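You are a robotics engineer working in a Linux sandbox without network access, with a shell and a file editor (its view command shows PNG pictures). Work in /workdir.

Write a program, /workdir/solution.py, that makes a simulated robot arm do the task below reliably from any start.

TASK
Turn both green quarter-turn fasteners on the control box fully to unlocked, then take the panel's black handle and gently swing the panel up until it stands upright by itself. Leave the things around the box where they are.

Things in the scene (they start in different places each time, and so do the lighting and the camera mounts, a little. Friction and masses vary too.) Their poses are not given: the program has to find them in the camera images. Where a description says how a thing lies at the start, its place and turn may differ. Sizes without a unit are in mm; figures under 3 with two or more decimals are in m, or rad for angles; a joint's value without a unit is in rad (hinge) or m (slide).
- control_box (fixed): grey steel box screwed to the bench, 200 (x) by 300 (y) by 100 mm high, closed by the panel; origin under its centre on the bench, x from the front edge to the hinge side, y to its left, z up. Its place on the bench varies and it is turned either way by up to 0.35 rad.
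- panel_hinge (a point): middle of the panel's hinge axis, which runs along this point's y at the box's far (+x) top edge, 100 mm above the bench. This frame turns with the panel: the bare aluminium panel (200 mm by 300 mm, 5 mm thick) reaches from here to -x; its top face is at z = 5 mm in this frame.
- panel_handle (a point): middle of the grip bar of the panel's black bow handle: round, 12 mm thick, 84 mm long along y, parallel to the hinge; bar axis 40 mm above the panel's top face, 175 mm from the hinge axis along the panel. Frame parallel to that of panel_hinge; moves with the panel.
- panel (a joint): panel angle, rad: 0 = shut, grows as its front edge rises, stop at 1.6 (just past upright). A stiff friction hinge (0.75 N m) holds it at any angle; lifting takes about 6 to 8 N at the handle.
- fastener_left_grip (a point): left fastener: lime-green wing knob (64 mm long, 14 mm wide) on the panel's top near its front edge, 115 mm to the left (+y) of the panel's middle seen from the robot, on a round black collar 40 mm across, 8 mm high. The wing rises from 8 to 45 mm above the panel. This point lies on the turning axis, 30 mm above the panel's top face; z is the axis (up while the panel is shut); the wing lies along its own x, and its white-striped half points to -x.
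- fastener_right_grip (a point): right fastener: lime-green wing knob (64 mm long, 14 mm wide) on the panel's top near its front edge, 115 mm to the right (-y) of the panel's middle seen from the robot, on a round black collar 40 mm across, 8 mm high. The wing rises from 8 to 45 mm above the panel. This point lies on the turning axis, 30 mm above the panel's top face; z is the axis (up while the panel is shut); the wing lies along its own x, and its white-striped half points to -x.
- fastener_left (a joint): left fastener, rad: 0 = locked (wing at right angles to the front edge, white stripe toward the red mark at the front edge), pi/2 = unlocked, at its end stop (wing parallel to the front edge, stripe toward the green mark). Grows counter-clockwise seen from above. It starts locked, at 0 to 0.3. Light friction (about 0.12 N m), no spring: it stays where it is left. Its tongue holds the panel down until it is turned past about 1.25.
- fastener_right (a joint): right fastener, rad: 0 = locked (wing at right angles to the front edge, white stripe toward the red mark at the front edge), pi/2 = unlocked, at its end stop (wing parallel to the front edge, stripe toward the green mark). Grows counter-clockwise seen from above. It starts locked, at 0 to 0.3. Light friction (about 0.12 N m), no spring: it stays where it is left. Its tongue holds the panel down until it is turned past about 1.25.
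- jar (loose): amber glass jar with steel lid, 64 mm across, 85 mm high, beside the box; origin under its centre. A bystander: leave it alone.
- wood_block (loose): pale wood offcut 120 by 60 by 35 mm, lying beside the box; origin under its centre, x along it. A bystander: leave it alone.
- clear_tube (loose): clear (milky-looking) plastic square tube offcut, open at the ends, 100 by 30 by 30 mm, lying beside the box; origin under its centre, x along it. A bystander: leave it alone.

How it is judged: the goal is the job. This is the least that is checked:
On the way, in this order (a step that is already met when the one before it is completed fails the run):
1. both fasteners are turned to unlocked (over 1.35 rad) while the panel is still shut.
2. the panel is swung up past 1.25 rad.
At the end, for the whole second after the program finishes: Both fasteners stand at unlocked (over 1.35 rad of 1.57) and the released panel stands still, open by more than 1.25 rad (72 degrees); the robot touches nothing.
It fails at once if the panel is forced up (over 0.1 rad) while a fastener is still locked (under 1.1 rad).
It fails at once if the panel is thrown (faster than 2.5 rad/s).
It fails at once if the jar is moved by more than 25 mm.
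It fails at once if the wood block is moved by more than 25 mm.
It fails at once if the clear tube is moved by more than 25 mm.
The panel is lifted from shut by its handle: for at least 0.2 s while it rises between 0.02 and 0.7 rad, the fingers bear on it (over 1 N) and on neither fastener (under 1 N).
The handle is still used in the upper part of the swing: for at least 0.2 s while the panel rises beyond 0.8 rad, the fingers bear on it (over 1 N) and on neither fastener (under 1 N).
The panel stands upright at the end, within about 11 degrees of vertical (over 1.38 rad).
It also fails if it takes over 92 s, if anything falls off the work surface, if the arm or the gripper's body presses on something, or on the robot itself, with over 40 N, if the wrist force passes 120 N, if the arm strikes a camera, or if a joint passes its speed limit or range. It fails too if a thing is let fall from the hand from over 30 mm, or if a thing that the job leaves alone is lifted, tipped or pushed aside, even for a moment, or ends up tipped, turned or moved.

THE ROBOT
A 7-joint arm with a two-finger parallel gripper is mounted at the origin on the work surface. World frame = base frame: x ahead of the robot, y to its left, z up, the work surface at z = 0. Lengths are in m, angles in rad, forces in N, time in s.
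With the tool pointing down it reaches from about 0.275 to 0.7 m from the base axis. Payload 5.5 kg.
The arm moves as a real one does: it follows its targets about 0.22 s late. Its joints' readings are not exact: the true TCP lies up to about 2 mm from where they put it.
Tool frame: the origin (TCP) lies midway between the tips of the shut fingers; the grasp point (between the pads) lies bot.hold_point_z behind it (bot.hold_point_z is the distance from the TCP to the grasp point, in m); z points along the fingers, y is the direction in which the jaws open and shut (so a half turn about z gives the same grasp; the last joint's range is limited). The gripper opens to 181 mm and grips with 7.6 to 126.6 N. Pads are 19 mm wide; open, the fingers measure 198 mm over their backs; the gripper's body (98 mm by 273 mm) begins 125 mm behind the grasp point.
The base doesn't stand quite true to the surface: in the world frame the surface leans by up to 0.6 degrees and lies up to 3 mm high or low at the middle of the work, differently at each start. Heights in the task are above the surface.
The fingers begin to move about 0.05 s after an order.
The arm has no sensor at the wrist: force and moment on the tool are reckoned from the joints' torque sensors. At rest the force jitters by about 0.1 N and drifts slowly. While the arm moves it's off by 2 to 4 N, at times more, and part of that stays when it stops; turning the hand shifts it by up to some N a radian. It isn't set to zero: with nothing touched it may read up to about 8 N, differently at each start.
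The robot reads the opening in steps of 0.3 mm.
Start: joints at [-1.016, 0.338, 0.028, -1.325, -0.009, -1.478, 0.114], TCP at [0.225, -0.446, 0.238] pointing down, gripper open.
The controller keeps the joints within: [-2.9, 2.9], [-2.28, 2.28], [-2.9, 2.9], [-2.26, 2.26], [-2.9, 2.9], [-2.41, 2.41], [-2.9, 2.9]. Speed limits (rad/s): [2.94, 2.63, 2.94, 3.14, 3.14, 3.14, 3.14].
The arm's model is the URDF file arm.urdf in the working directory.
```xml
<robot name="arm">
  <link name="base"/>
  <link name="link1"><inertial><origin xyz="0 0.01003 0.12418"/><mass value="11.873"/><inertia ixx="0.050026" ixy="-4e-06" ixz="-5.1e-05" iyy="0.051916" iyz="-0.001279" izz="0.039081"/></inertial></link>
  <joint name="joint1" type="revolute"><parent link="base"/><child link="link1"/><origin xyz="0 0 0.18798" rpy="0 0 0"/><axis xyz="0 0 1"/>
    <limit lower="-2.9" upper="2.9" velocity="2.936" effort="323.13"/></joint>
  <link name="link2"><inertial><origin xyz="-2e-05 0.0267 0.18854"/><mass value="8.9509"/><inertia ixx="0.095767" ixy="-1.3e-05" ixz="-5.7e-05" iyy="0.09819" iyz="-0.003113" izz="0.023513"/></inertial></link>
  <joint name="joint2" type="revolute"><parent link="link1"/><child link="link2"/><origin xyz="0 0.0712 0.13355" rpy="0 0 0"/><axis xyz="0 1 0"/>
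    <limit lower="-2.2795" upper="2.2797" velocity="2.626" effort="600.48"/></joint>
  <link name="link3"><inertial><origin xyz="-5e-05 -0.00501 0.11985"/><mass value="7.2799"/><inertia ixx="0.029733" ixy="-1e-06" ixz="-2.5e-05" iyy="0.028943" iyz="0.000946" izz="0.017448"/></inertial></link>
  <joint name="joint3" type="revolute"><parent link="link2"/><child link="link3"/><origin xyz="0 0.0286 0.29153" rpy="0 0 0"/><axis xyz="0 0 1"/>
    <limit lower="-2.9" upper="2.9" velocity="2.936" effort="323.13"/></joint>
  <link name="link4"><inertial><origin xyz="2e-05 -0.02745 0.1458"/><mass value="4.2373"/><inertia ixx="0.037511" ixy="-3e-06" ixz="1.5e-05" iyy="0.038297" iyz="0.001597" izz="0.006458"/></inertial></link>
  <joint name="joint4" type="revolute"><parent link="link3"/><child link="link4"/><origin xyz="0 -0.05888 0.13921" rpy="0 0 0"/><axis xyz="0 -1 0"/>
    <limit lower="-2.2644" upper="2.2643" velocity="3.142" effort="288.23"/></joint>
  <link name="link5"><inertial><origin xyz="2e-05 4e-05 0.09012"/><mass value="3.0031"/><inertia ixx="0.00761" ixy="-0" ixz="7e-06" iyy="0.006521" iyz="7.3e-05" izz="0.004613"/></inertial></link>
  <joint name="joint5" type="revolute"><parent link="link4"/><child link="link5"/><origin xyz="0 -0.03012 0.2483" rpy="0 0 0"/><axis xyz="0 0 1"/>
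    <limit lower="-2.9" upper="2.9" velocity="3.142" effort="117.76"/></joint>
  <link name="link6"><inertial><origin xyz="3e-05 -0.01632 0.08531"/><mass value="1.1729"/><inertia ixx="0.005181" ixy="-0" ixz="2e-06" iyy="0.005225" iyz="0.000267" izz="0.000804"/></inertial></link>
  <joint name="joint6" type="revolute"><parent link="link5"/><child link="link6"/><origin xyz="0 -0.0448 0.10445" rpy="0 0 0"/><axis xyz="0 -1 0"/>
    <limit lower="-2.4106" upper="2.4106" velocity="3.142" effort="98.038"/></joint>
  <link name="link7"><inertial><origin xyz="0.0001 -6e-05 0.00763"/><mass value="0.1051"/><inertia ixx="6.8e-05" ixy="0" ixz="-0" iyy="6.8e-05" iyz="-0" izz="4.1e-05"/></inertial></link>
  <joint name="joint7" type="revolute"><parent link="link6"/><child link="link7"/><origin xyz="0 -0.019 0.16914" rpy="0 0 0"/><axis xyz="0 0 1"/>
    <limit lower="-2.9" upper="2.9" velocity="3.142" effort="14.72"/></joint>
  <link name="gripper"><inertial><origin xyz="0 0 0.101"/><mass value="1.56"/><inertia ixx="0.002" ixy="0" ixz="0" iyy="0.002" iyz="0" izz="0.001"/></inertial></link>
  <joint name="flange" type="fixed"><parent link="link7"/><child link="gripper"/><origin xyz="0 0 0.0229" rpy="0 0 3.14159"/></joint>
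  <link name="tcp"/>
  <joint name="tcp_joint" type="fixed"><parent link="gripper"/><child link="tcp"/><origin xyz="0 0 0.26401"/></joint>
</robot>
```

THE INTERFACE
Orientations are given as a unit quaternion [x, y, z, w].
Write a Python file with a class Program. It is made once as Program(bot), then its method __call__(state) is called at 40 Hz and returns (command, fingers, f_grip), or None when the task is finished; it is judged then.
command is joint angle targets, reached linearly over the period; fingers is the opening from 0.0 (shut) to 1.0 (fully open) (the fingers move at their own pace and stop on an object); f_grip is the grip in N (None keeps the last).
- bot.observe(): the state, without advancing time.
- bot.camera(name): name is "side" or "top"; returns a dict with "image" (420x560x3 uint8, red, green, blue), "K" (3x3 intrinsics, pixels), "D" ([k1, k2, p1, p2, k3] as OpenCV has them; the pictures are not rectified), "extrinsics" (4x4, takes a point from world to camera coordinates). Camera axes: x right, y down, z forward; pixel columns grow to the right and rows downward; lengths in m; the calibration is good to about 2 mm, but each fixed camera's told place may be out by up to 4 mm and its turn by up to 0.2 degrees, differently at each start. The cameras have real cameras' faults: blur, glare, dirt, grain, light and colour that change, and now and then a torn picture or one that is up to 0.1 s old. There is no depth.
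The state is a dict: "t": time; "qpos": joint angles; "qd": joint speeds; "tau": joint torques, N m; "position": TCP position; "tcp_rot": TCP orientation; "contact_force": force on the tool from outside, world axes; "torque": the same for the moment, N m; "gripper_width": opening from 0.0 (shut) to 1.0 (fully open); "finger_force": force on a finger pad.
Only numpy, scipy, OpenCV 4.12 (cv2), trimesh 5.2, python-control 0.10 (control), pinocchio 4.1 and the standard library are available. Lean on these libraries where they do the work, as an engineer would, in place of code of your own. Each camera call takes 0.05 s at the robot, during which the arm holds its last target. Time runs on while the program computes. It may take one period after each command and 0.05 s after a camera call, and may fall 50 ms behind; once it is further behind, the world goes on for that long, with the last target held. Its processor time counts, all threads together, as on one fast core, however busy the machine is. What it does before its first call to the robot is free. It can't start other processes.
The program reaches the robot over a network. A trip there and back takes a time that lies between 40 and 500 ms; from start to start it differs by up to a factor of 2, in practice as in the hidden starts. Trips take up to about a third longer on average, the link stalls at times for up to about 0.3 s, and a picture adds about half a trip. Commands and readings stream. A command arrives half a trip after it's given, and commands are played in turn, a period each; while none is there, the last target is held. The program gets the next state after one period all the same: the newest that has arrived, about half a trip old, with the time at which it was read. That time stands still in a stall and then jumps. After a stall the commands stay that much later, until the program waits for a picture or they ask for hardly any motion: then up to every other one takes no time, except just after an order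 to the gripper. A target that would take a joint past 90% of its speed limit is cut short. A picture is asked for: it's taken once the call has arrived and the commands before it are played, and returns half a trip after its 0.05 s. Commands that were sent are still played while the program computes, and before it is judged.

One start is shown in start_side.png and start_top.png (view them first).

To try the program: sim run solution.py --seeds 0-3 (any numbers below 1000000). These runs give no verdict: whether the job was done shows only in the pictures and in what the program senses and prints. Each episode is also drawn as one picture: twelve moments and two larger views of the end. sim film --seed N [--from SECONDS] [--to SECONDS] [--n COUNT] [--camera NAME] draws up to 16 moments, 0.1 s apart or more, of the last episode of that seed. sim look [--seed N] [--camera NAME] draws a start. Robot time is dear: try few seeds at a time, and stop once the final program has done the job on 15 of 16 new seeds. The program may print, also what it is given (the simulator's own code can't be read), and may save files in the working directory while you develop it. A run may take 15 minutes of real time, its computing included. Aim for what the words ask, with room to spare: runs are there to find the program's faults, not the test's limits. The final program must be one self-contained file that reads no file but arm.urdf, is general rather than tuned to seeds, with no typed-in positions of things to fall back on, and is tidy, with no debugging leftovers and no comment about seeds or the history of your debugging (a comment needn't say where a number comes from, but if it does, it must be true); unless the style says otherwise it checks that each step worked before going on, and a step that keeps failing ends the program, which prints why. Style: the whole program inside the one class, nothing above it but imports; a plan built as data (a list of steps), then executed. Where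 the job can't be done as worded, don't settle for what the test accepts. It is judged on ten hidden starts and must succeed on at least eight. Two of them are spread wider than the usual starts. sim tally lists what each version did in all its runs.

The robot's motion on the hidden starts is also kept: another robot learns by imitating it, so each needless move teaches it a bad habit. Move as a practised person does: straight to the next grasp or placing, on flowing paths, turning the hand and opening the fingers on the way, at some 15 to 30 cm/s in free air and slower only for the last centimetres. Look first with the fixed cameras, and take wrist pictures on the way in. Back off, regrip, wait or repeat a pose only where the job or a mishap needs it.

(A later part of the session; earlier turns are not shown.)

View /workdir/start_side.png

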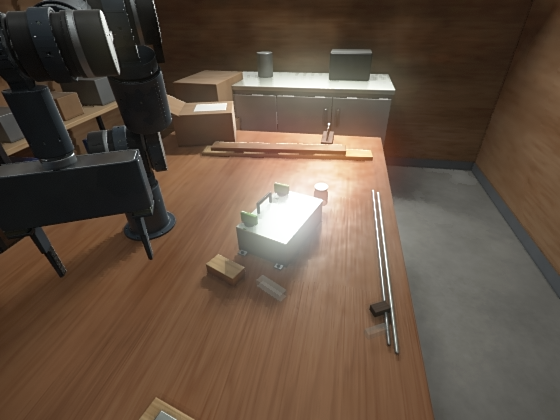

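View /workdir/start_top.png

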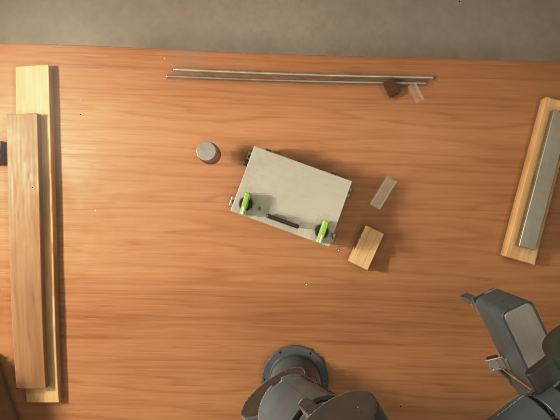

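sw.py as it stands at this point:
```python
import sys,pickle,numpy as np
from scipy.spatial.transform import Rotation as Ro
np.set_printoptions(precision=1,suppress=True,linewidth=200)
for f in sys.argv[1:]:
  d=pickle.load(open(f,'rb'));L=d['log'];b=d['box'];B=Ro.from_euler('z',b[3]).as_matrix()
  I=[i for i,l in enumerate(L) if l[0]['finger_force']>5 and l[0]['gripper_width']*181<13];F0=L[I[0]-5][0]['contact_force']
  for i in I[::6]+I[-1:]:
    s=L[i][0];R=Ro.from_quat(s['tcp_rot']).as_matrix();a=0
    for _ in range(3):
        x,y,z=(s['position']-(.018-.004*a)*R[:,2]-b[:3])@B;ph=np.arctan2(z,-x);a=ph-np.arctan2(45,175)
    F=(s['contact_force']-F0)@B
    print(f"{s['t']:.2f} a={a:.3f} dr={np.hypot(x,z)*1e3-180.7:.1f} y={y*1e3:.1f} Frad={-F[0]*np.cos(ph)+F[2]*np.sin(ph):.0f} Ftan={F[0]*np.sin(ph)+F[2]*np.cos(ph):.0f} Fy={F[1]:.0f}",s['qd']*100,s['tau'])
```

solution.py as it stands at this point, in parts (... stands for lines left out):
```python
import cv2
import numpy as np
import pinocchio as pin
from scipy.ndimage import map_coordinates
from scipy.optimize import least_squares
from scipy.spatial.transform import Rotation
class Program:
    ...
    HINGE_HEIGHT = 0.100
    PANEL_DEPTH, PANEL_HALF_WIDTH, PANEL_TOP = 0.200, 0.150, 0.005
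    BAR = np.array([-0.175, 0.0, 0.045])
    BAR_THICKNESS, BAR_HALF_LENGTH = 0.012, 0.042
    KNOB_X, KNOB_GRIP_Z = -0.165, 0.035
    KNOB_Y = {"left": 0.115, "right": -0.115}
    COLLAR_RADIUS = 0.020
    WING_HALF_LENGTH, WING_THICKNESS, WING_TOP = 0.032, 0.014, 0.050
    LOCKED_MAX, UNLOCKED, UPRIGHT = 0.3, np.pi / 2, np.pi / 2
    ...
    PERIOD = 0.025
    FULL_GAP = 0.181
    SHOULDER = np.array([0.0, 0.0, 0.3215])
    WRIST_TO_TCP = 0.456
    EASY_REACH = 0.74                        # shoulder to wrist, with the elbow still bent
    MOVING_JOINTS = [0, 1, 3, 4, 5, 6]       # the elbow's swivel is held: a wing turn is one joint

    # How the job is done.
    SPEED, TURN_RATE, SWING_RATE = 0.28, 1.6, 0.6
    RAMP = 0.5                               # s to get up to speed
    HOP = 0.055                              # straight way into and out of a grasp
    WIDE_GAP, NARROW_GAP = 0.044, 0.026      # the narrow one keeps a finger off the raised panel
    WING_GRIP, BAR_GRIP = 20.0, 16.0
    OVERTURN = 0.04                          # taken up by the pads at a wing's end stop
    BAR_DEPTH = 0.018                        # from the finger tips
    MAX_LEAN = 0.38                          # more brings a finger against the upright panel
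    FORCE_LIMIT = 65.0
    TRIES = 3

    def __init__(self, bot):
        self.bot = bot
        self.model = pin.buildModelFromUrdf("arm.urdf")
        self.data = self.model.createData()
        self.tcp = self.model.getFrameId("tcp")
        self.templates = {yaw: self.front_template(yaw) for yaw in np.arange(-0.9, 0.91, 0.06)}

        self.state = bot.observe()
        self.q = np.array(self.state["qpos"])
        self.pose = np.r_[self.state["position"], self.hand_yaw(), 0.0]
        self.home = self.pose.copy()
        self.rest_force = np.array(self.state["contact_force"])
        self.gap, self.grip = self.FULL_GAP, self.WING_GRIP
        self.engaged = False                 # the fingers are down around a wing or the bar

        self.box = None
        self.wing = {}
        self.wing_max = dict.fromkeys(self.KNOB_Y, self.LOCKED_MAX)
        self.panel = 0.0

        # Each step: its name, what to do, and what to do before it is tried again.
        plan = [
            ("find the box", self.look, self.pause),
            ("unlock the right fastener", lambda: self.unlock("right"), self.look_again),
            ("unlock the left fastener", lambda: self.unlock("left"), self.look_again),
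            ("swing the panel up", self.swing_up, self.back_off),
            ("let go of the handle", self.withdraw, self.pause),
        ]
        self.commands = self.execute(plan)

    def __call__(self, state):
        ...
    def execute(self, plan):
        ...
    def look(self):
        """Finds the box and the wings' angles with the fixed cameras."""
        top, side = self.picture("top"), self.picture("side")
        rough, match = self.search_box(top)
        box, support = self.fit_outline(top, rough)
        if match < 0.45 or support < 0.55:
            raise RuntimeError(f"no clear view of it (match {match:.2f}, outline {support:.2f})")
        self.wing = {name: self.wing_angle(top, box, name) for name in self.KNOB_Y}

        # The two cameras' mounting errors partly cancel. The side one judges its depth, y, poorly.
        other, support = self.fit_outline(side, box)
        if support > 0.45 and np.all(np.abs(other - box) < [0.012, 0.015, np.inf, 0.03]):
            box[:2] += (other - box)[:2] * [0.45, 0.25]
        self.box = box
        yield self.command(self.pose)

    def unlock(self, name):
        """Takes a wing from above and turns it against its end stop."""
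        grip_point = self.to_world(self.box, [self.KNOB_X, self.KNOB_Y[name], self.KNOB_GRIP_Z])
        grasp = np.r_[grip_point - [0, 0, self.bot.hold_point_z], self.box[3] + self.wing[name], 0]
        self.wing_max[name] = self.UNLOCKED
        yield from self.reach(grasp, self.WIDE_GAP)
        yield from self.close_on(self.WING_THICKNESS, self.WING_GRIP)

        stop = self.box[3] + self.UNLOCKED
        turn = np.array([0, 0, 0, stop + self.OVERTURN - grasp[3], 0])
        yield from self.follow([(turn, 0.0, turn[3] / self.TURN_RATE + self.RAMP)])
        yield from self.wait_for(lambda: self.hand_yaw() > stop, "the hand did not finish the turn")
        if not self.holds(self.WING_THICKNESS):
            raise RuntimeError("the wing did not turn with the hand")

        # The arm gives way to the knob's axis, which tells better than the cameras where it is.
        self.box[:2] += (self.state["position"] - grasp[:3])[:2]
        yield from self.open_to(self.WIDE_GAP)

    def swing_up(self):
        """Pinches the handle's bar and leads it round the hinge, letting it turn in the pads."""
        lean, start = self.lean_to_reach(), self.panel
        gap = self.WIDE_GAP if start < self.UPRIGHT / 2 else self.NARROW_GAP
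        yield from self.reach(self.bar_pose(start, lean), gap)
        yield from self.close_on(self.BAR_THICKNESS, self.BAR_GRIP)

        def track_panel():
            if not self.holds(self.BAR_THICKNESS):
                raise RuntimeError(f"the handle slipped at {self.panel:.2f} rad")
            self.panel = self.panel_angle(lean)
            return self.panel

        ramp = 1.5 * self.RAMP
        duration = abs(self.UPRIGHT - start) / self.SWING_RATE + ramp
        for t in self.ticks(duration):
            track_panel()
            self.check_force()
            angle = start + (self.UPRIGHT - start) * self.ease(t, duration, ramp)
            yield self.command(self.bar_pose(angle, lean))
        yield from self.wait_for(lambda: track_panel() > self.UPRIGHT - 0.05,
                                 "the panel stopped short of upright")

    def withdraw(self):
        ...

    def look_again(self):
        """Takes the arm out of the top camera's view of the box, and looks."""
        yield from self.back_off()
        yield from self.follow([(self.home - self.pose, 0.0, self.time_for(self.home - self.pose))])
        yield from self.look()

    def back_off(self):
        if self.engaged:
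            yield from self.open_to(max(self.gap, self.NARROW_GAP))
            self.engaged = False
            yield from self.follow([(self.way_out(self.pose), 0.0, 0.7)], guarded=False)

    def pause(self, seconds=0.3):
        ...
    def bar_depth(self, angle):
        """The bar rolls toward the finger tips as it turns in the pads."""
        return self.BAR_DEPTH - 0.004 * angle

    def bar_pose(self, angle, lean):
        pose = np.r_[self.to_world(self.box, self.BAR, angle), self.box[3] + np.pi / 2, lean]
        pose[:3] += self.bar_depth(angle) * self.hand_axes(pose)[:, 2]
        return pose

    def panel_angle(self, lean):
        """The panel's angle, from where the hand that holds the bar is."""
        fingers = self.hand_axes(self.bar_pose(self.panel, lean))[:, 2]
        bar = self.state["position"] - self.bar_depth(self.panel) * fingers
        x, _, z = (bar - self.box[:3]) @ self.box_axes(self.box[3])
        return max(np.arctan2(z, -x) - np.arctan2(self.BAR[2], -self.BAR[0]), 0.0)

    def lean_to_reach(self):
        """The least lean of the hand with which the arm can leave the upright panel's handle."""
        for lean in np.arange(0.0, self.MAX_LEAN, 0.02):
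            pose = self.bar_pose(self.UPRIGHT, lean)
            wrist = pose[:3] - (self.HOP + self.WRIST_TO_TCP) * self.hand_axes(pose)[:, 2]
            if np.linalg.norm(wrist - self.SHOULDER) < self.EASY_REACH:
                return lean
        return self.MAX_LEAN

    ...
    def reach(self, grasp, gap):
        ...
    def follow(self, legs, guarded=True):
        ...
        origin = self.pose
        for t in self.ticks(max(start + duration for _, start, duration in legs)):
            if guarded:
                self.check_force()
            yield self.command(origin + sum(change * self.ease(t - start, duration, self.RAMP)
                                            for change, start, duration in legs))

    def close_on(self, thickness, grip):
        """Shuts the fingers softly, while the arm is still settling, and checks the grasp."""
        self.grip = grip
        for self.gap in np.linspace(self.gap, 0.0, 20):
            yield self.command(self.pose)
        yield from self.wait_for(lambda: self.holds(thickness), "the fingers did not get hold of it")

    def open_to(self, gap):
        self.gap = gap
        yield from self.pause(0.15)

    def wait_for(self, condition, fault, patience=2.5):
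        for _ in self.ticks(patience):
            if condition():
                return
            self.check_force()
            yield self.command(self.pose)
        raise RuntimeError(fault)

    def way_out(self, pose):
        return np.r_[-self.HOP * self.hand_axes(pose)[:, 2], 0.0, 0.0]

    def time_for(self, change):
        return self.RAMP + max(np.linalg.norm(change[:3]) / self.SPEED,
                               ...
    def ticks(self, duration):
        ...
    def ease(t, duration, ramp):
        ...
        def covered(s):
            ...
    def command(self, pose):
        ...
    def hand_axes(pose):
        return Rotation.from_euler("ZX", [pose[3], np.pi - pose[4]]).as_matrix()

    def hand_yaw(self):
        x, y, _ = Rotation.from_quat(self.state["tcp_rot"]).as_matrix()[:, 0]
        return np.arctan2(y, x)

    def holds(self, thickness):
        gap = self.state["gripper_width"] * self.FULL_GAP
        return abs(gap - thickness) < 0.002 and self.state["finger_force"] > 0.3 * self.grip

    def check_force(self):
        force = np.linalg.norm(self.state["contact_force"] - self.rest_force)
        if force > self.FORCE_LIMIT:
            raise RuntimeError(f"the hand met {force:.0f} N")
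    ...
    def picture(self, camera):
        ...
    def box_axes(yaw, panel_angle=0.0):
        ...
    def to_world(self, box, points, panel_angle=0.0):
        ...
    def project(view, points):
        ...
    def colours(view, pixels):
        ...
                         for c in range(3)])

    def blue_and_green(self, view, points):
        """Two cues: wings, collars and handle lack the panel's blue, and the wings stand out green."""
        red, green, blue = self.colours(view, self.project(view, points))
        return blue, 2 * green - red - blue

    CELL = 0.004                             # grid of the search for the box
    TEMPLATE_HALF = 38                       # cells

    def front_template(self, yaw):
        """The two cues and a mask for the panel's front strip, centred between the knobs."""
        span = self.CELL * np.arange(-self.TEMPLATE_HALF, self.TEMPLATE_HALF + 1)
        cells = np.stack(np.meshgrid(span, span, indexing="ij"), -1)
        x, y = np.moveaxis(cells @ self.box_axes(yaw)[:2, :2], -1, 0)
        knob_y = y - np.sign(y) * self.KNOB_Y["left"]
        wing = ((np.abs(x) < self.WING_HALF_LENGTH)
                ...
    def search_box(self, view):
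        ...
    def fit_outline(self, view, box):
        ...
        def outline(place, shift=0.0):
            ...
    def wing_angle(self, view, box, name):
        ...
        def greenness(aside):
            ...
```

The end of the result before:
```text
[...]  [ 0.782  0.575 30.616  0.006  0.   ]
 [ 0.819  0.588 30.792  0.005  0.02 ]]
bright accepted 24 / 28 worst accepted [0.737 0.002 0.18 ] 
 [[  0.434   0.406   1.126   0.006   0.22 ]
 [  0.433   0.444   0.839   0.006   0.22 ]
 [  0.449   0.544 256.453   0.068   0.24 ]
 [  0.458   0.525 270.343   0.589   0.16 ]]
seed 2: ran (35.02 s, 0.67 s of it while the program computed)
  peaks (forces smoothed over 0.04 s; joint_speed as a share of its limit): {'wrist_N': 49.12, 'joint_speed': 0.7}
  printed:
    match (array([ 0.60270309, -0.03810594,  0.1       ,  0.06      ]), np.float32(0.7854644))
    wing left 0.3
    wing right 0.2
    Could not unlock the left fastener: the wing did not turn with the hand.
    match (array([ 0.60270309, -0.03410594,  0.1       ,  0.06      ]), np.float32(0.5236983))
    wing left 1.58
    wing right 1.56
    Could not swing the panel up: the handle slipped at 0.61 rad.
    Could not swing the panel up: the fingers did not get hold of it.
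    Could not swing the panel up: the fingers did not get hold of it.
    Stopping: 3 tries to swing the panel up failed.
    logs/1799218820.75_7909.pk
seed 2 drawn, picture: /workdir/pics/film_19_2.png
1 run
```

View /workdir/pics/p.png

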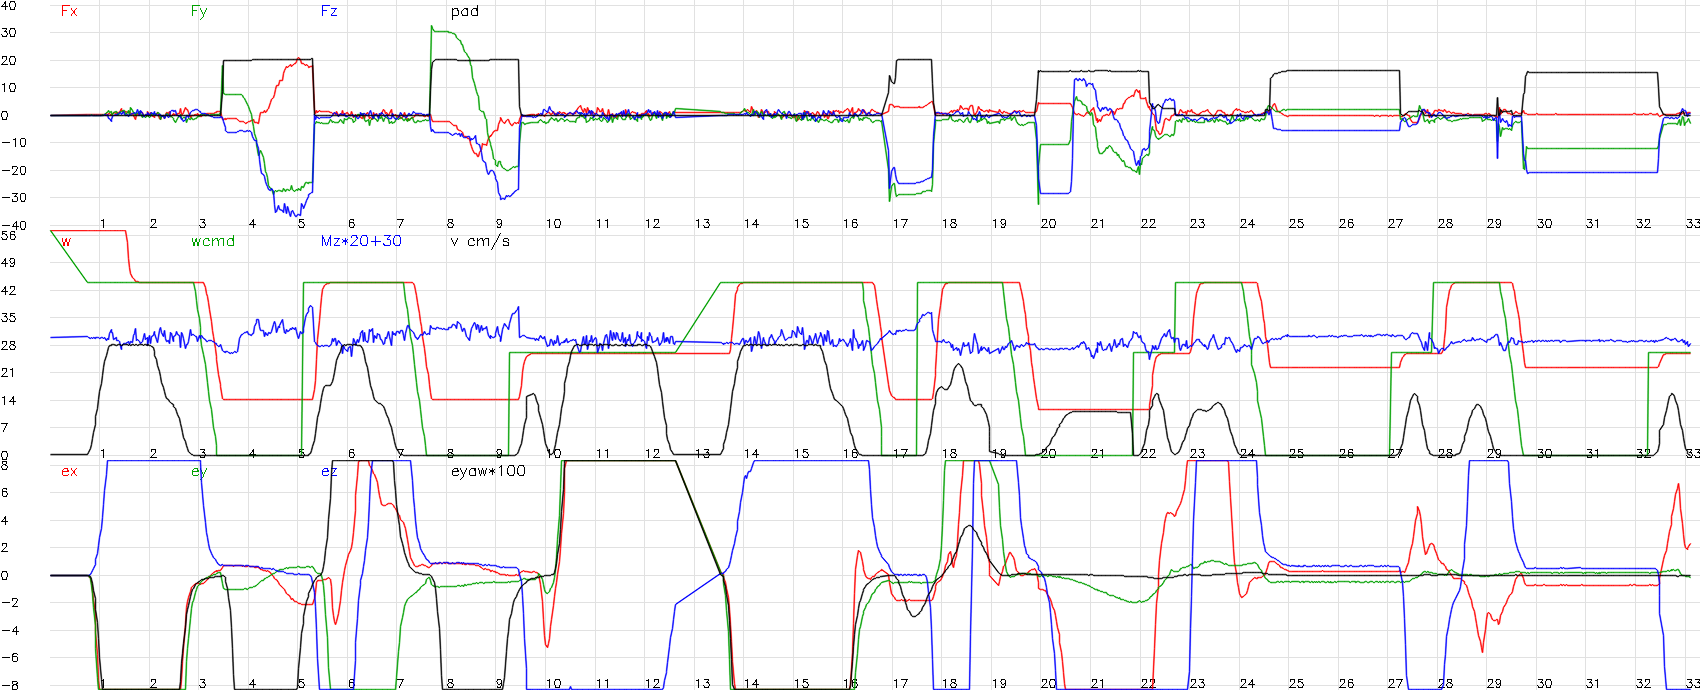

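```bash
cd /workdir; python - <<'E'
s=open('solution.py').read()
def rep(a,b):
    global s
    assert s.count(a)==1,a
    s=s.replace(a,b)
def between(a,b,new):
    global s
    i=s.index(a);j=s.index(b,i);s=s[:i]+new+s[j:]
rep('self.swing_up, self.back_off)','self.swing_up, self.leave_handle)')
between('        top, side = self.picture("top")','        self.wing = {name','''        top, side, second = (self.picture(camera) for camera in ("top", "side", "top"))
        rough, match = self.search_box(top)
        box, support = self.fit_outline(top, rough)
        if match < 0.35 or support < 0.6:
            raise RuntimeError(f"no clear view of it (match {match:.2f}, outline {support:.2f})")
        if np.linalg.norm(self.fit_outline(second, box)[0][:2] - box[:2]) > 0.002:
            raise RuntimeError("two pictures disagree")
''')
between('        stop = self.box[3] + self.UNLOCKED','        yield from self.open_to(self.WIDE_GAP)','''        stop = self.box[3] + self.UNLOCKED
        turn = stop + self.OVERTURN - grasp[3]
        duration = turn / self.TURN_RATE + self.RAMP
        for t in self.ticks(duration):
            self.check_force()
            self.centre_on(self.WING_THICKNESS)
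            yaw = grasp[3] + turn * self.ease(t, duration, self.RAMP)
            yield self.command(np.r_[self.pose[:3], yaw, 0])
        yield from self.wait_for(lambda: self.hand_yaw() > stop and self.holds(self.WING_THICKNESS),
                                 "the wing did not come round with the hand", self.WING_THICKNESS)
''')
between('        def track_panel():','        ramp = 1.5','')
rep("            track_panel()\n","            self.track_panel()\n")
rep("lambda: track_panel()","lambda: self.track_panel()")
rep('''    def back_off(self):''','''    def leave_handle(self):
        """Lets the arm come to rest, notes where the panel is left, and backs off."""
        yield from self.pause(1.0)
        if self.holds(self.BAR_THICKNESS):
            self.track_panel()
        yield from self.back_off()

    def back_off(self):''')
between('    def panel_angle(self, lean)','    def lean_to_reach','''    def track_panel(self):
        """The panel's angle, from where the hand is. A bar just lost is at the finger tips."""
        held = self.holds(self.BAR_THICKNESS)
        depth = self.bar_depth(self.panel) if held else 0.0
        bar = self.state["position"] - depth * self.hand_axes(self.pose)[:, 2]
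        x, _, z = (bar - self.box[:3]) @ self.box_axes(self.box[3])
        self.panel = max(np.arctan2(z, -x) - np.arctan2(self.BAR[2], -self.BAR[0]), 0.0)
        if not held:
            raise RuntimeError(f"the handle slipped at {self.panel:.2f} rad")
        return self.panel

''')
rep('''        yield from self.wait_for(lambda: self.holds(thickness), "the fingers did not get hold of it")
''','''        yield from self.wait_for(lambda: self.holds(thickness),
                                 "the fingers did not get hold of it", thickness)

    def centre_on(self, thickness):
        """Eases the hand's target, and the box with it, toward the middle of what the pads feel.

        The arm gives way to a part gripped off centre, and if that is not enough the jaws stay
        wider than the part. Both tell better than the cameras where it is.
        """
        if self.state["finger_force"] < 0.3 * self.grip:
            return
        jaws = Rotation.from_quat(self.state["tcp_rot"]).as_matrix()[:, 1]
        push = (self.state["contact_force"] - self.rest_force) @ jaws
        slack = max(self.state["gripper_width"] * self.FULL_GAP - thickness, 0.0) / 2
        miss = (self.state["position"] - self.pose[:3]) @ jaws + np.sign(push) * slack
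        shift = self.CENTRING_RATE * self.PERIOD * miss * jaws[:2]
        self.box[:2] += shift
        self.pose = self.pose + np.r_[shift, 0, 0, 0]
''')
rep('''    def wait_for(self, condition, fault, patience=2.5):
        for _ in self.ticks(patience):
            if condition():
                return
            self.check_force()
''','''    def wait_for(self, condition, fault, thickness=None):
        """Holds until the readings meet a condition, centring on a part of a given thickness."""
        for _ in self.ticks(self.PATIENCE):
            if condition():
                return
            self.check_force()
            if thickness:
                self.centre_on(thickness)
''')
rep("    FORCE_LIMIT = 65.0\n","    CENTRING_RATE = 4.0                      # 1/s\n    FORCE_LIMIT = 65.0\n    PATIENCE = 2.5\n")
rep('''    CELL = 0.004                             # grid of the search for the box
    TEMPLATE_HALF = 38                       # cells

''','')
rep("    TRIES = 3\n","    TRIES = 3\n\n    # The search for the box: grid size (m) and half the template's width (cells).\n    CELL, TEMPLATE_HALF = 0.004, 38\n")
open('solution.py','w').write(s)
E
cat > inj.py <<'E'

_B2=Program
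class Program(_B2):
    slipped=False
    def look(s):
        yield from super().look()
        s.box[:2]+=[0.005,0.006]; print(s.box)
    def check_force(s):
        if s.panel>0.4 and not s.slipped:
            s.slipped=True; raise RuntimeError('injected')
        super().check_force()
E
rm logs/*; cat solution.py inj.py wrap.py > dev.py; sim run dev.py --seeds 2;  cat solution.py wrap.py > dev.py; sim run dev.py --seeds 2; python plot.py logs/*
```

View /workdir/pics/p.png

```text
seed 2: ran (23.02 s, 0.36 s of it while the program computed)
  peaks (forces smoothed over 0.04 s; joint_speed as a share of its limit): {'wrist_N': 57.23, 'joint_speed': 0.7}
  printed:
    [ 0.61079271 -0.03743068  0.1         0.02196349]
    Could not swing the panel up: injected.
    Both fasteners are unlocked and the panel stands open.
    logs/1799218922.33_8897.pk
seed 2 drawn, picture: /workdir/pics/film_20_2.png
1 run
seed 2: ran (18.37 s, 0.36 s of it while the program computed)
  peaks (forces smoothed over 0.04 s; joint_speed as a share of its limit): {'wrist_N': 47.59, 'joint_speed': 0.7}
  printed:
    Both fasteners are unlocked and the panel stands open.
    logs/1799218933.90_9647.pk
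seed 2 drawn, picture: /workdir/pics/film_21_2.png
1 run
```

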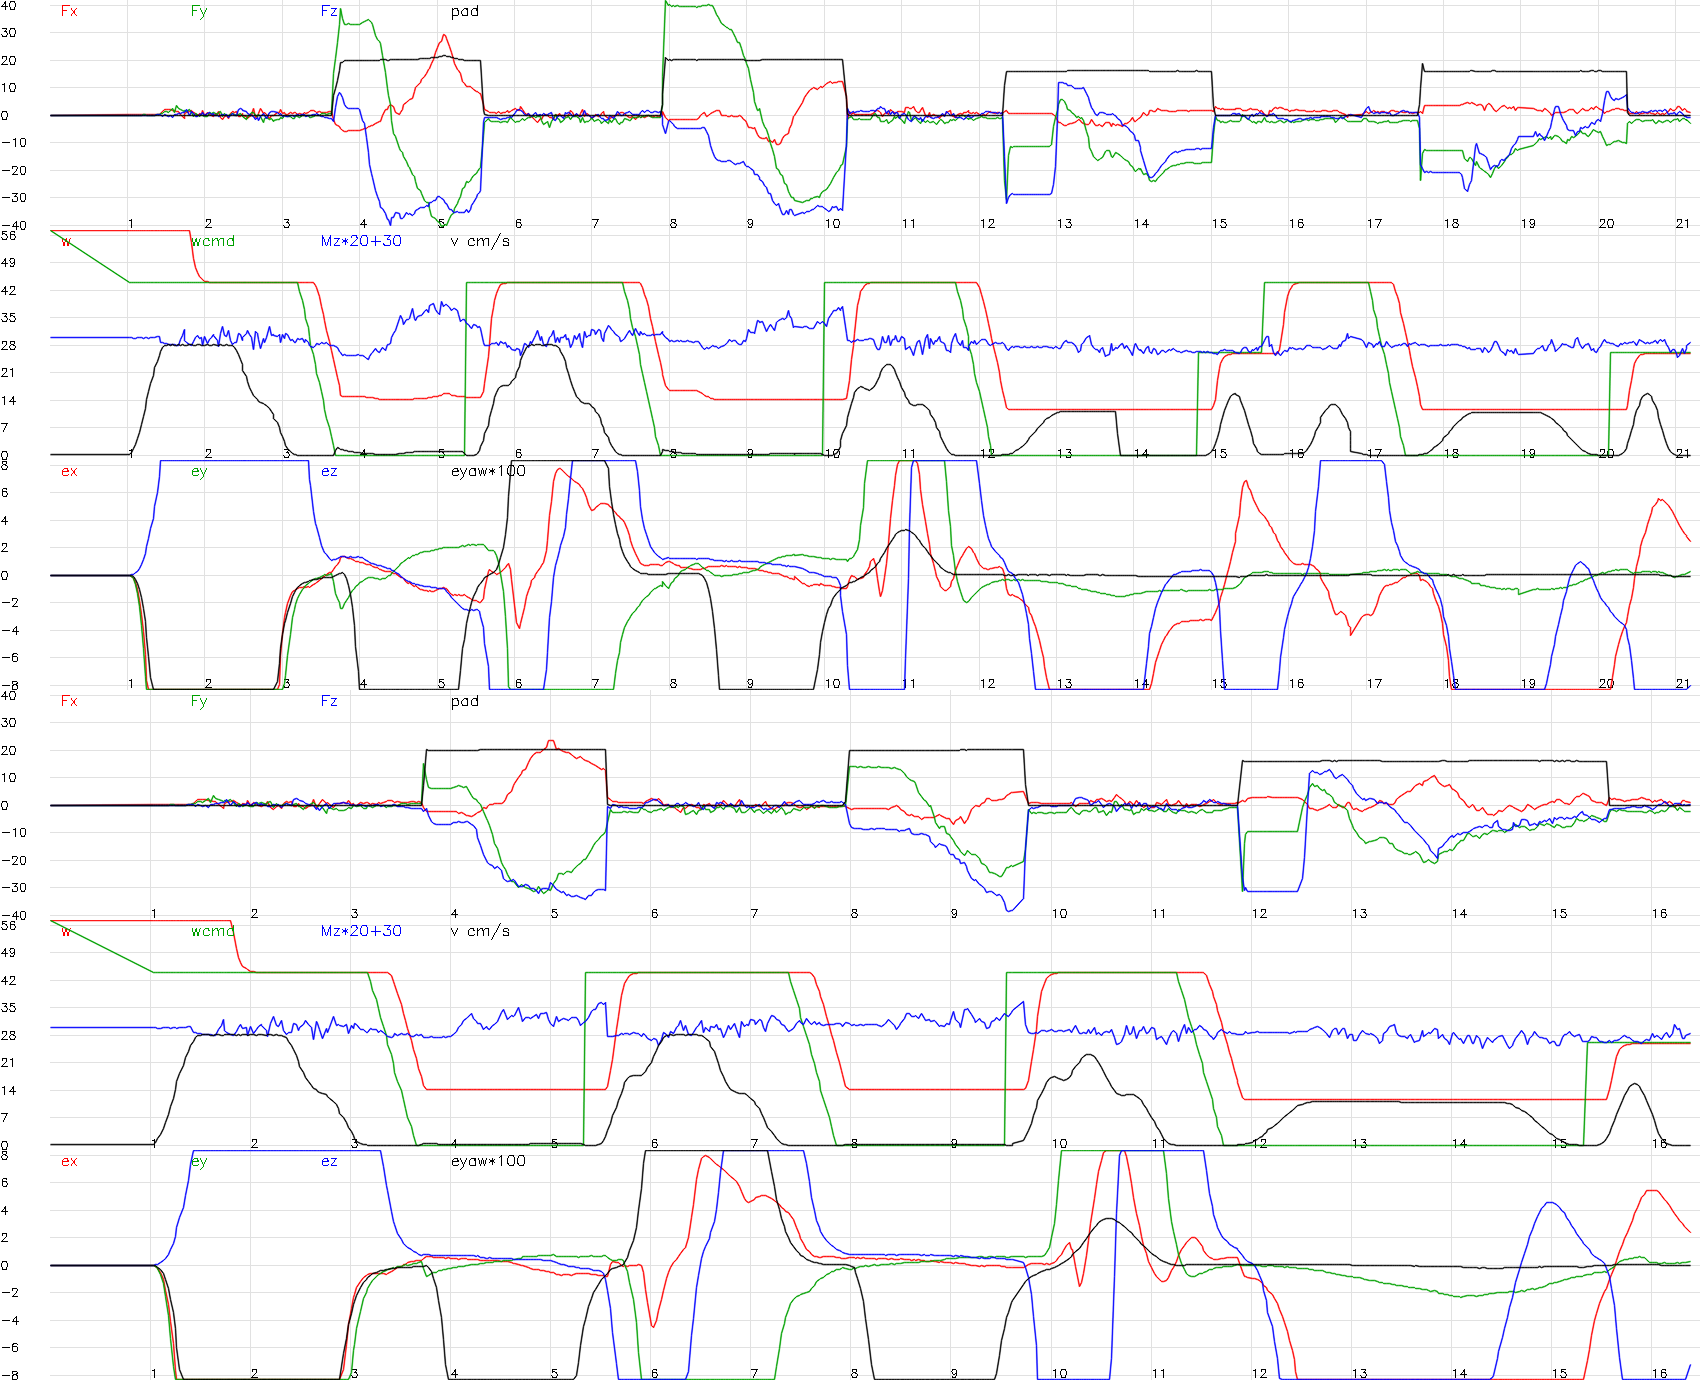

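```bash
cd /workdir; python - <<'E'
s=open('solution.py').read()
for a,b in [("    WING_GRIP, BAR_GRIP = 20.0, 16.0\n","    GRIP = 16.0                              # N; light, so that the bar can turn in the pads\n"),
("self.gap, self.grip = self.FULL_GAP, self.WING_GRIP","self.gap = self.FULL_GAP"),(", self.WING_GRIP)",")"),(", self.BAR_GRIP)",")"),
("close_on(self, thickness, grip)","close_on(self, thickness)"),("        self.grip = grip\n",""),("self.grip","self.GRIP")]:
    assert a in s,a; s=s.replace(a,b)
open('solution.py','w').write(s)
E
rm logs/*; cat solution.py wrap.py > dev.py; sim run dev.py --seeds 100-103; python plot.py logs/*; for f in logs/*; do python sw.py $f | tail -1|cut -c1-60; done
```

View /workdir/pics/p.png

```text
seed 100: ran (19.12 s, 0.38 s of it while the program computed)
  peaks (forces smoothed over 0.04 s; joint_speed as a share of its limit): {'wrist_N': 46.4, 'joint_speed': 0.68}
  printed:
    Both fasteners are unlocked and the panel stands open.
    logs/1799218973.11_10427.pk
seed 101: ran (20.02 s, 0.37 s of it while the program computed)
  peaks (forces smoothed over 0.04 s; joint_speed as a share of its limit): {'wrist_N': 46.99, 'joint_speed': 0.64}
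  printed:
    Both fasteners are unlocked and the panel stands open.
    logs/1799218973.40_10430.pk
seed 102: ran (20.31 s, 0.37 s of it while the program computed)
  peaks (forces smoothed over 0.04 s; joint_speed as a share of its limit): {'wrist_N': 48.2, 'joint_speed': 0.69}
  printed:
    Both fasteners are unlocked and the panel stands open.
    logs/1799218974.17_10431.pk
seed 103: ran (20.62 s, 0.35 s of it while the program computed)
  peaks (forces smoothed over 0.04 s; joint_speed as a share of its limit): {'wrist_N': 47.52, 'joint_speed': 0.66}
  printed:
    Both fasteners are unlocked and the panel stands open.
    logs/1799218973.59_10428.pk
seed 100 drawn, picture: /workdir/pics/film_25_100.png
seed 101 drawn, picture: /workdir/pics/film_25_101.png
seed 102 drawn, picture: /workdir/pics/film_25_102.png
seed 103 drawn, picture: /workdir/pics/film_25_103.png
4 run
16.47 a=1.558 dr=-4.0 y=-2.4 Frad=1 Ftan=-5 Fy=3 [-0.4  4.5 
17.13 a=1.558 dr=-3.3 y=-2.5 Frad=-5 Ftan=-7 Fy=-3 [-0.7  3.
17.48 a=1.559 dr=-3.9 y=0.2 Frad=-7 Ftan=-4 Fy=1 [ 0.3  1.8 
17.32 a=1.562 dr=-0.7 y=0.1 Frad=-3 Ftan=-4 Fy=-3 [ 0.4  2.3
```

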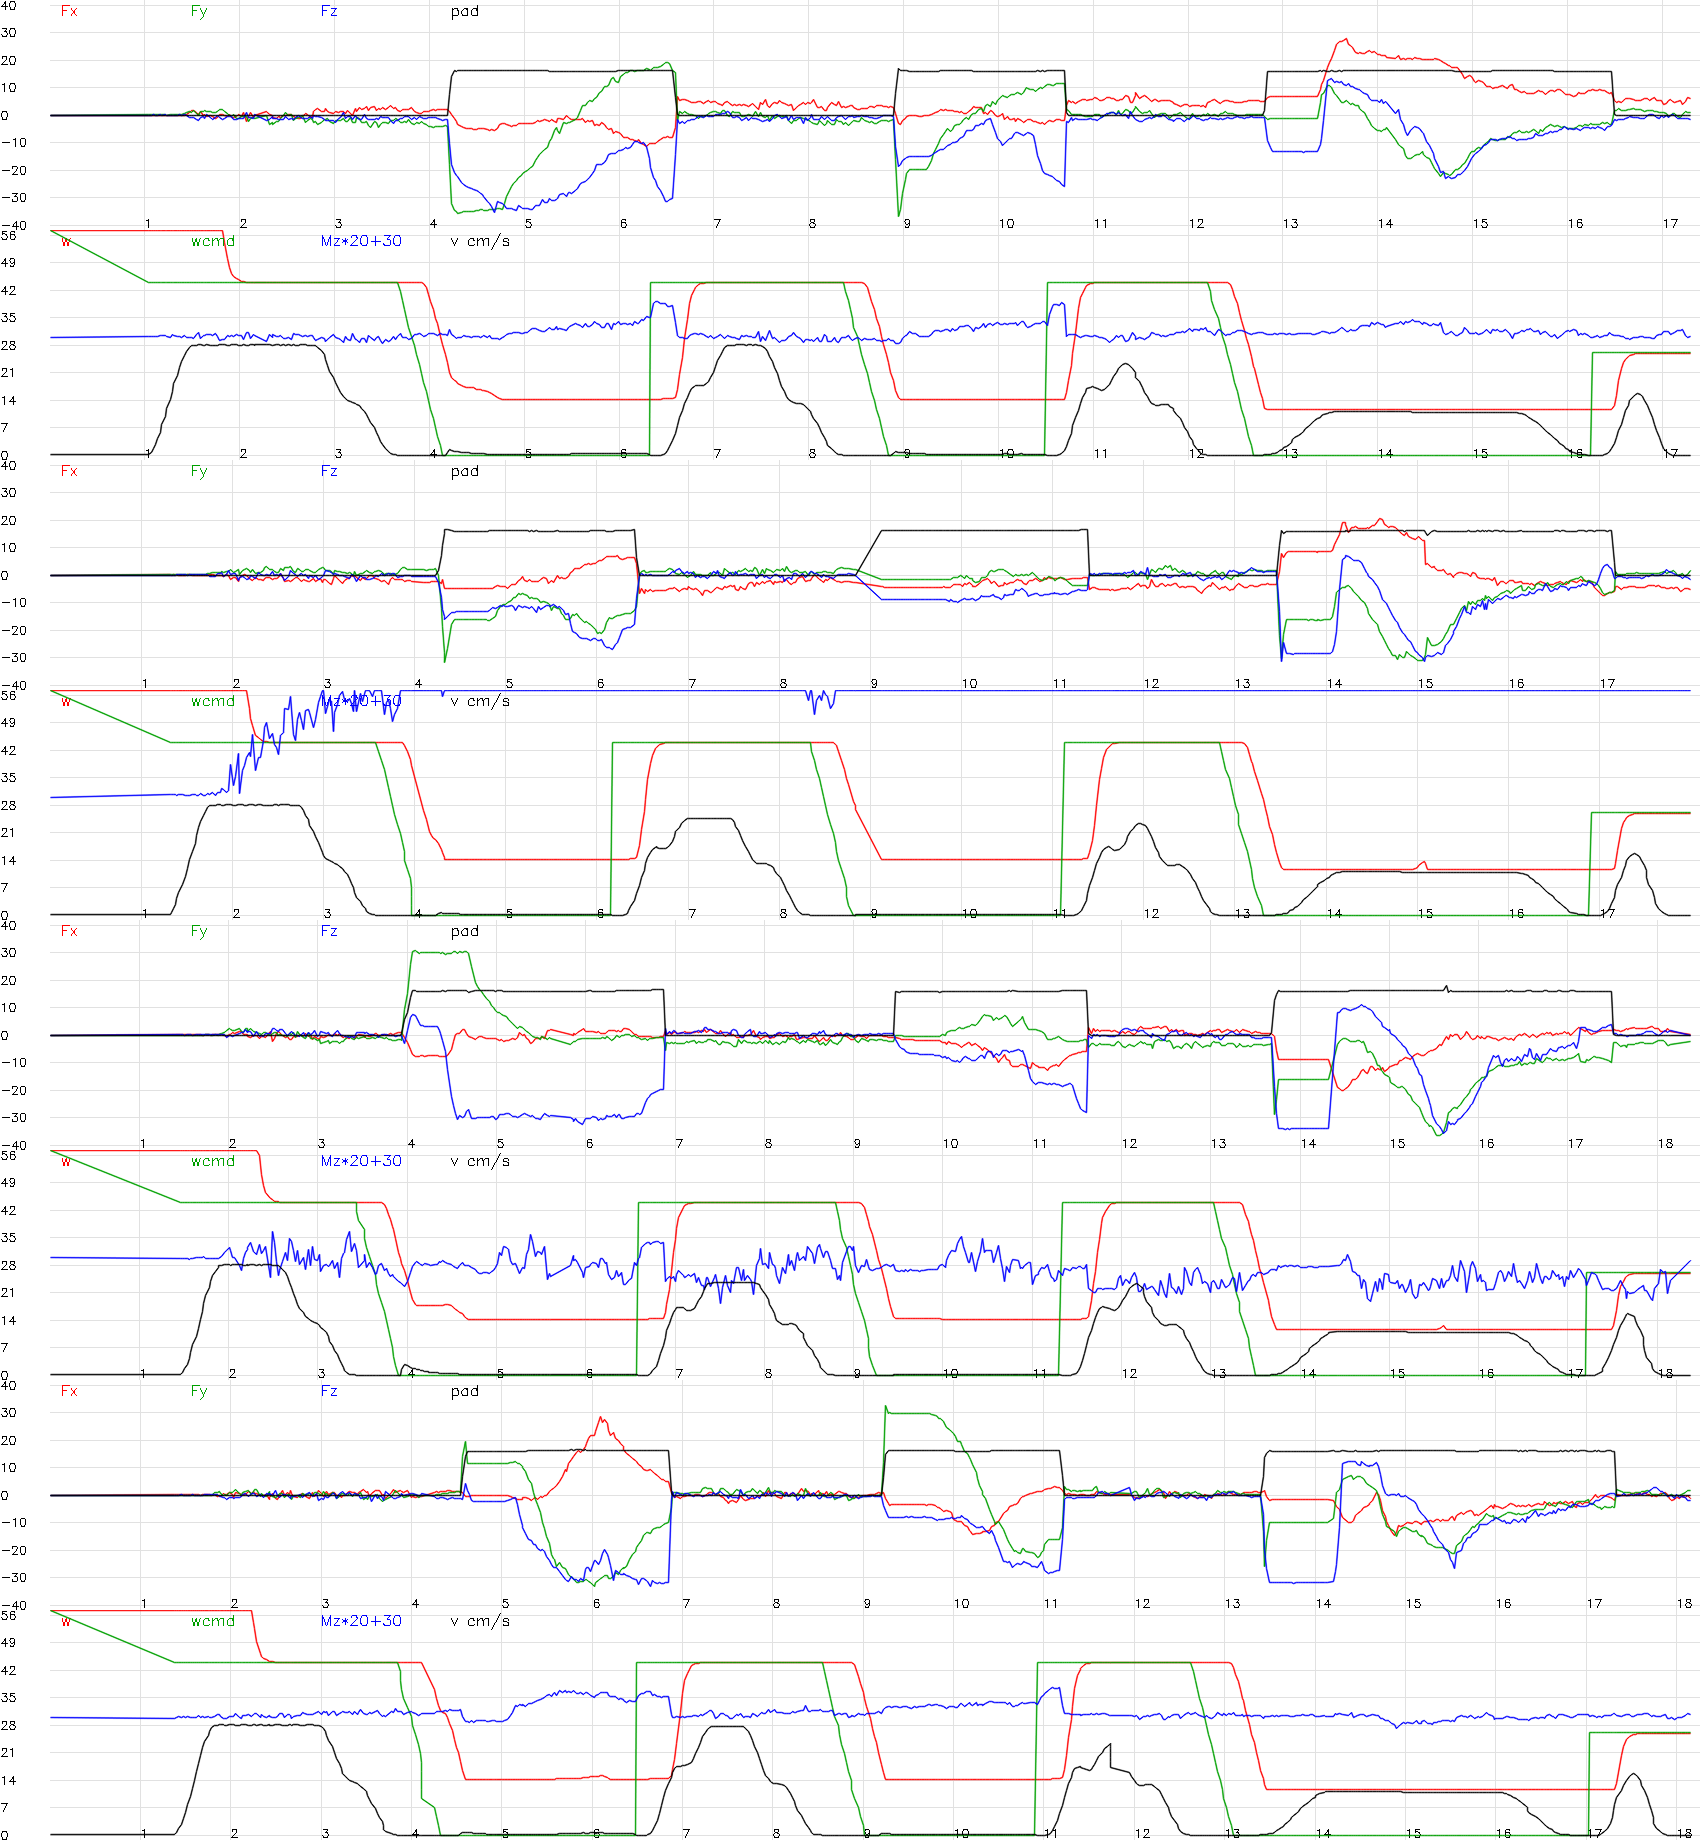

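```bash
cd /workdir; python - <<'E'
s=open('solution.py').read()
for a,b in [("    BAR_DEPTH = 0.018                        # from the finger tips\n","    BAR_DEPTH, BAR_ROLL = 0.020, 0.008       # from the finger tips, and how far it rolls to them\n"),
('''        """The bar rolls toward the finger tips as it turns in the pads."""
        return self.BAR_DEPTH - 0.004 * angle''','''        """The bar rolls along a pad toward its tip early in the swing; later it spins in place."""
        return self.BAR_DEPTH - self.BAR_ROLL * np.sin(angle)'''),
("        held = self.holds(self.BAR_THICKNESS)\n","        held = self.holds(self.BAR_THICKNESS, pried=np.inf)\n"),
('''    def holds(self, thickness):
        gap = self.state["gripper_width"] * self.FULL_GAP
        return abs(gap - thickness) < 0.002 and self''','''    def holds(self, thickness, pried=0.002):
        """Whether the pads press on a part of this thickness, with the jaws at most `pried` wider."""
        excess = self.state["gripper_width"] * self.FULL_GAP - thickness
        return -0.003 < excess < pried and self'''),
]:
    assert a in s,a; s=s.replace(a,b)
open('solution.py','w').write(s)
E
sed -i 's/(.018-.004\*a)/(.020-.008*np.sin(a))/' sw.py
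rm logs/*; cat solution.py wrap.py > dev.py; sim run dev.py --seeds 101-102; python plot.py logs/*; for f in logs/*; do python sw.py $f |cut -c1-55; done
```

```text
seed 101: ran (20.07 s, 0.37 s of it while the program computed)
  peaks (forces smoothed over 0.04 s; joint_speed as a share of its limit): {'wrist_N': 37.88, 'joint_speed': 0.64}
  printed:
    Both fasteners are unlocked and the panel stands open.
    logs/1799219027.34_14411.pk
seed 102: ran (20.33 s, 0.37 s of it while the program computed)
  peaks (forces smoothed over 0.04 s; joint_speed as a share of its limit): {'wrist_N': 48.2, 'joint_speed': 0.69}
  printed:
    Both fasteners are unlocked and the panel stands open.
    logs/1799219027.34_14412.pk
seed 101 drawn, picture: /workdir/pics/film_27_101.png
seed 102 drawn, picture: /workdir/pics/film_27_102.png
2 run
13.51 a=0.002 dr=0.6 y=0.2 Frad=44 Ftan=12 Fy=11 [ 0.  
13.66 a=-0.000 dr=0.9 y=-0.0 Frad=31 Ftan=17 Fy=12 [-0.
13.81 a=-0.000 dr=0.9 y=-0.1 Frad=31 Ftan=17 Fy=12 [-0.
13.93 a=-0.000 dr=0.9 y=-0.0 Frad=31 Ftan=17 Fy=12 [ 0.
14.09 a=-0.000 dr=0.9 y=-0.1 Frad=23 Ftan=15 Fy=14 [ 0.
14.24 a=0.010 dr=1.1 y=-0.2 Frad=1 Ftan=-8 Fy=19 [ -0.6
14.42 a=0.059 dr=1.0 y=-0.4 Frad=7 Ftan=-7 Fy=19 [ -2.8
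14.56 a=0.125 dr=1.0 y=-0.5 Frad=15 Ftan=-8 Fy=21 [ -4.
14.71 a=0.207 dr=0.9 y=-0.6 Frad=25 Ftan=-9 Fy=19 [ -5.
14.86 a=0.307 dr=0.9 y=-0.5 Frad=27 Ftan=-8 Fy=16 [ -6.
15.00 a=0.400 dr=0.9 y=-0.6 Frad=30 Ftan=-8 Fy=15 [ -6.
15.16 a=0.494 dr=0.6 y=-0.9 Frad=34 Ftan=-7 Fy=11 [ -7.
15.31 a=0.588 dr=-0.2 y=-1.4 Frad=26 Ftan=-9 Fy=7 [ -7.
15.46 a=0.683 dr=-1.0 y=-1.7 Frad=17 Ftan=-9 Fy=6 [ -7.
15.61 a=0.775 dr=-1.4 y=-1.9 Frad=14 Ftan=-8 Fy=5 [ -7.
15.75 a=0.862 dr=-1.7 y=-2.1 Frad=13 Ftan=-7 Fy=3 [ -7.
15.92 a=0.965 dr=-2.0 y=-2.2 Frad=9 Ftan=-7 Fy=2 [ -7. 
16.05 a=1.046 dr=-2.2 y=-2.3 Frad=7 Ftan=-7 Fy=2 [ -6.7
16.22 a=1.148 dr=-2.3 y=-2.4 Frad=6 Ftan=-6 Fy=1 [ -6.5
16.35 a=1.230 dr=-2.4 y=-2.5 Frad=4 Ftan=-7 Fy=1 [ -6.2
16.51 a=1.326 dr=-2.5 y=-2.5 Frad=4 Ftan=-7 Fy=1 [ -5.8
16.65 a=1.409 dr=-2.7 y=-2.5 Frad=4 Ftan=-6 Fy=1 [ -4.9
16.81 a=1.487 dr=-3.1 y=-2.6 Frad=3 Ftan=-4 Fy=1 [-3.5 
16.97 a=1.534 dr=-3.1 y=-2.5 Frad=-3 Ftan=-7 Fy=-5 [-2.
17.11 a=1.557 dr=-3.1 y=-2.5 Frad=-3 Ftan=-7 Fy=-3 [-0.
17.18 a=1.562 dr=-2.9 y=-2.5 Frad=-4 Ftan=-7 Fy=-3 [-0.
13.44 a=0.002 dr=0.6 y=-0.3 Frad=32 Ftan=6 Fy=1 [ 0.   
13.60 a=-0.001 dr=1.2 y=-0.2 Frad=22 Ftan=24 Fy=-3 [-0.
13.74 a=-0.001 dr=1.2 y=-0.2 Frad=22 Ftan=24 Fy=-3 [-0.
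13.90 a=-0.001 dr=1.3 y=-0.2 Frad=22 Ftan=24 Fy=-3 [ 0.
14.03 a=-0.001 dr=1.3 y=-0.2 Frad=22 Ftan=24 Fy=-3 [-0.
14.20 a=-0.001 dr=1.3 y=-0.2 Frad=21 Ftan=24 Fy=-3 [-0.
14.30 a=0.002 dr=1.5 y=-0.2 Frad=-10 Ftan=-9 Fy=-9 [ 0.
14.50 a=0.046 dr=1.4 y=-0.2 Frad=-12 Ftan=-8 Fy=-7 [  0
14.63 a=0.104 dr=1.3 y=-0.4 Frad=-10 Ftan=-9 Fy=-3 [  0
14.79 a=0.197 dr=1.1 y=-0.4 Frad=2 Ftan=-8 Fy=-9 [  1.4
14.95 a=0.303 dr=1.0 y=-0.5 Frad=1 Ftan=-9 Fy=-14 [  1.
15.10 a=0.402 dr=0.9 y=-0.6 Frad=-2 Ftan=-9 Fy=-11 [  2
15.25 a=0.489 dr=0.7 y=-0.7 Frad=1 Ftan=-9 Fy=-12 [  2.
15.39 a=0.573 dr=0.5 y=-0.8 Frad=2 Ftan=-7 Fy=-12 [  2.
15.54 a=0.663 dr=0.3 y=-0.9 Frad=5 Ftan=-7 Fy=-13 [  2.
15.69 a=0.753 dr=0.1 y=-0.9 Frad=7 Ftan=-8 Fy=-10 [  2.
15.82 a=0.834 dr=0.0 y=-1.0 Frad=9 Ftan=-6 Fy=-11 [  2.
15.99 a=0.936 dr=-0.1 y=-1.0 Frad=12 Ftan=-7 Fy=-8 [  2
16.13 a=1.023 dr=-0.2 y=-0.9 Frad=8 Ftan=-5 Fy=-7 [  2.
16.30 a=1.125 dr=-0.5 y=-0.8 Frad=8 Ftan=-7 Fy=-7 [  2.
16.44 a=1.211 dr=-0.6 y=-0.6 Frad=6 Ftan=-7 Fy=-6 [  2.
16.60 a=1.307 dr=-0.8 y=-0.5 Frad=3 Ftan=-3 Fy=-6 [  2.
16.74 a=1.390 dr=-1.1 y=-0.3 Frad=4 Ftan=-5 Fy=-5 [  2.
16.89 a=1.466 dr=-1.7 y=-0.3 Frad=2 Ftan=-4 Fy=-6 [  1.
17.04 a=1.521 dr=-2.0 y=-0.3 Frad=1 Ftan=-3 Fy=-5 [ 1.1
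17.18 a=1.547 dr=-2.2 y=-0.2 Frad=1 Ftan=-5 Fy=-4 [ 0.4
17.32 a=1.558 dr=-2.1 y=-0.2 Frad=-1 Ftan=-4 Fy=-4 [ 0.
17.34 a=1.559 dr=-2.2 y=-0.2 Frad=-2 Ftan=-4 Fy=-4 [ 0.
```

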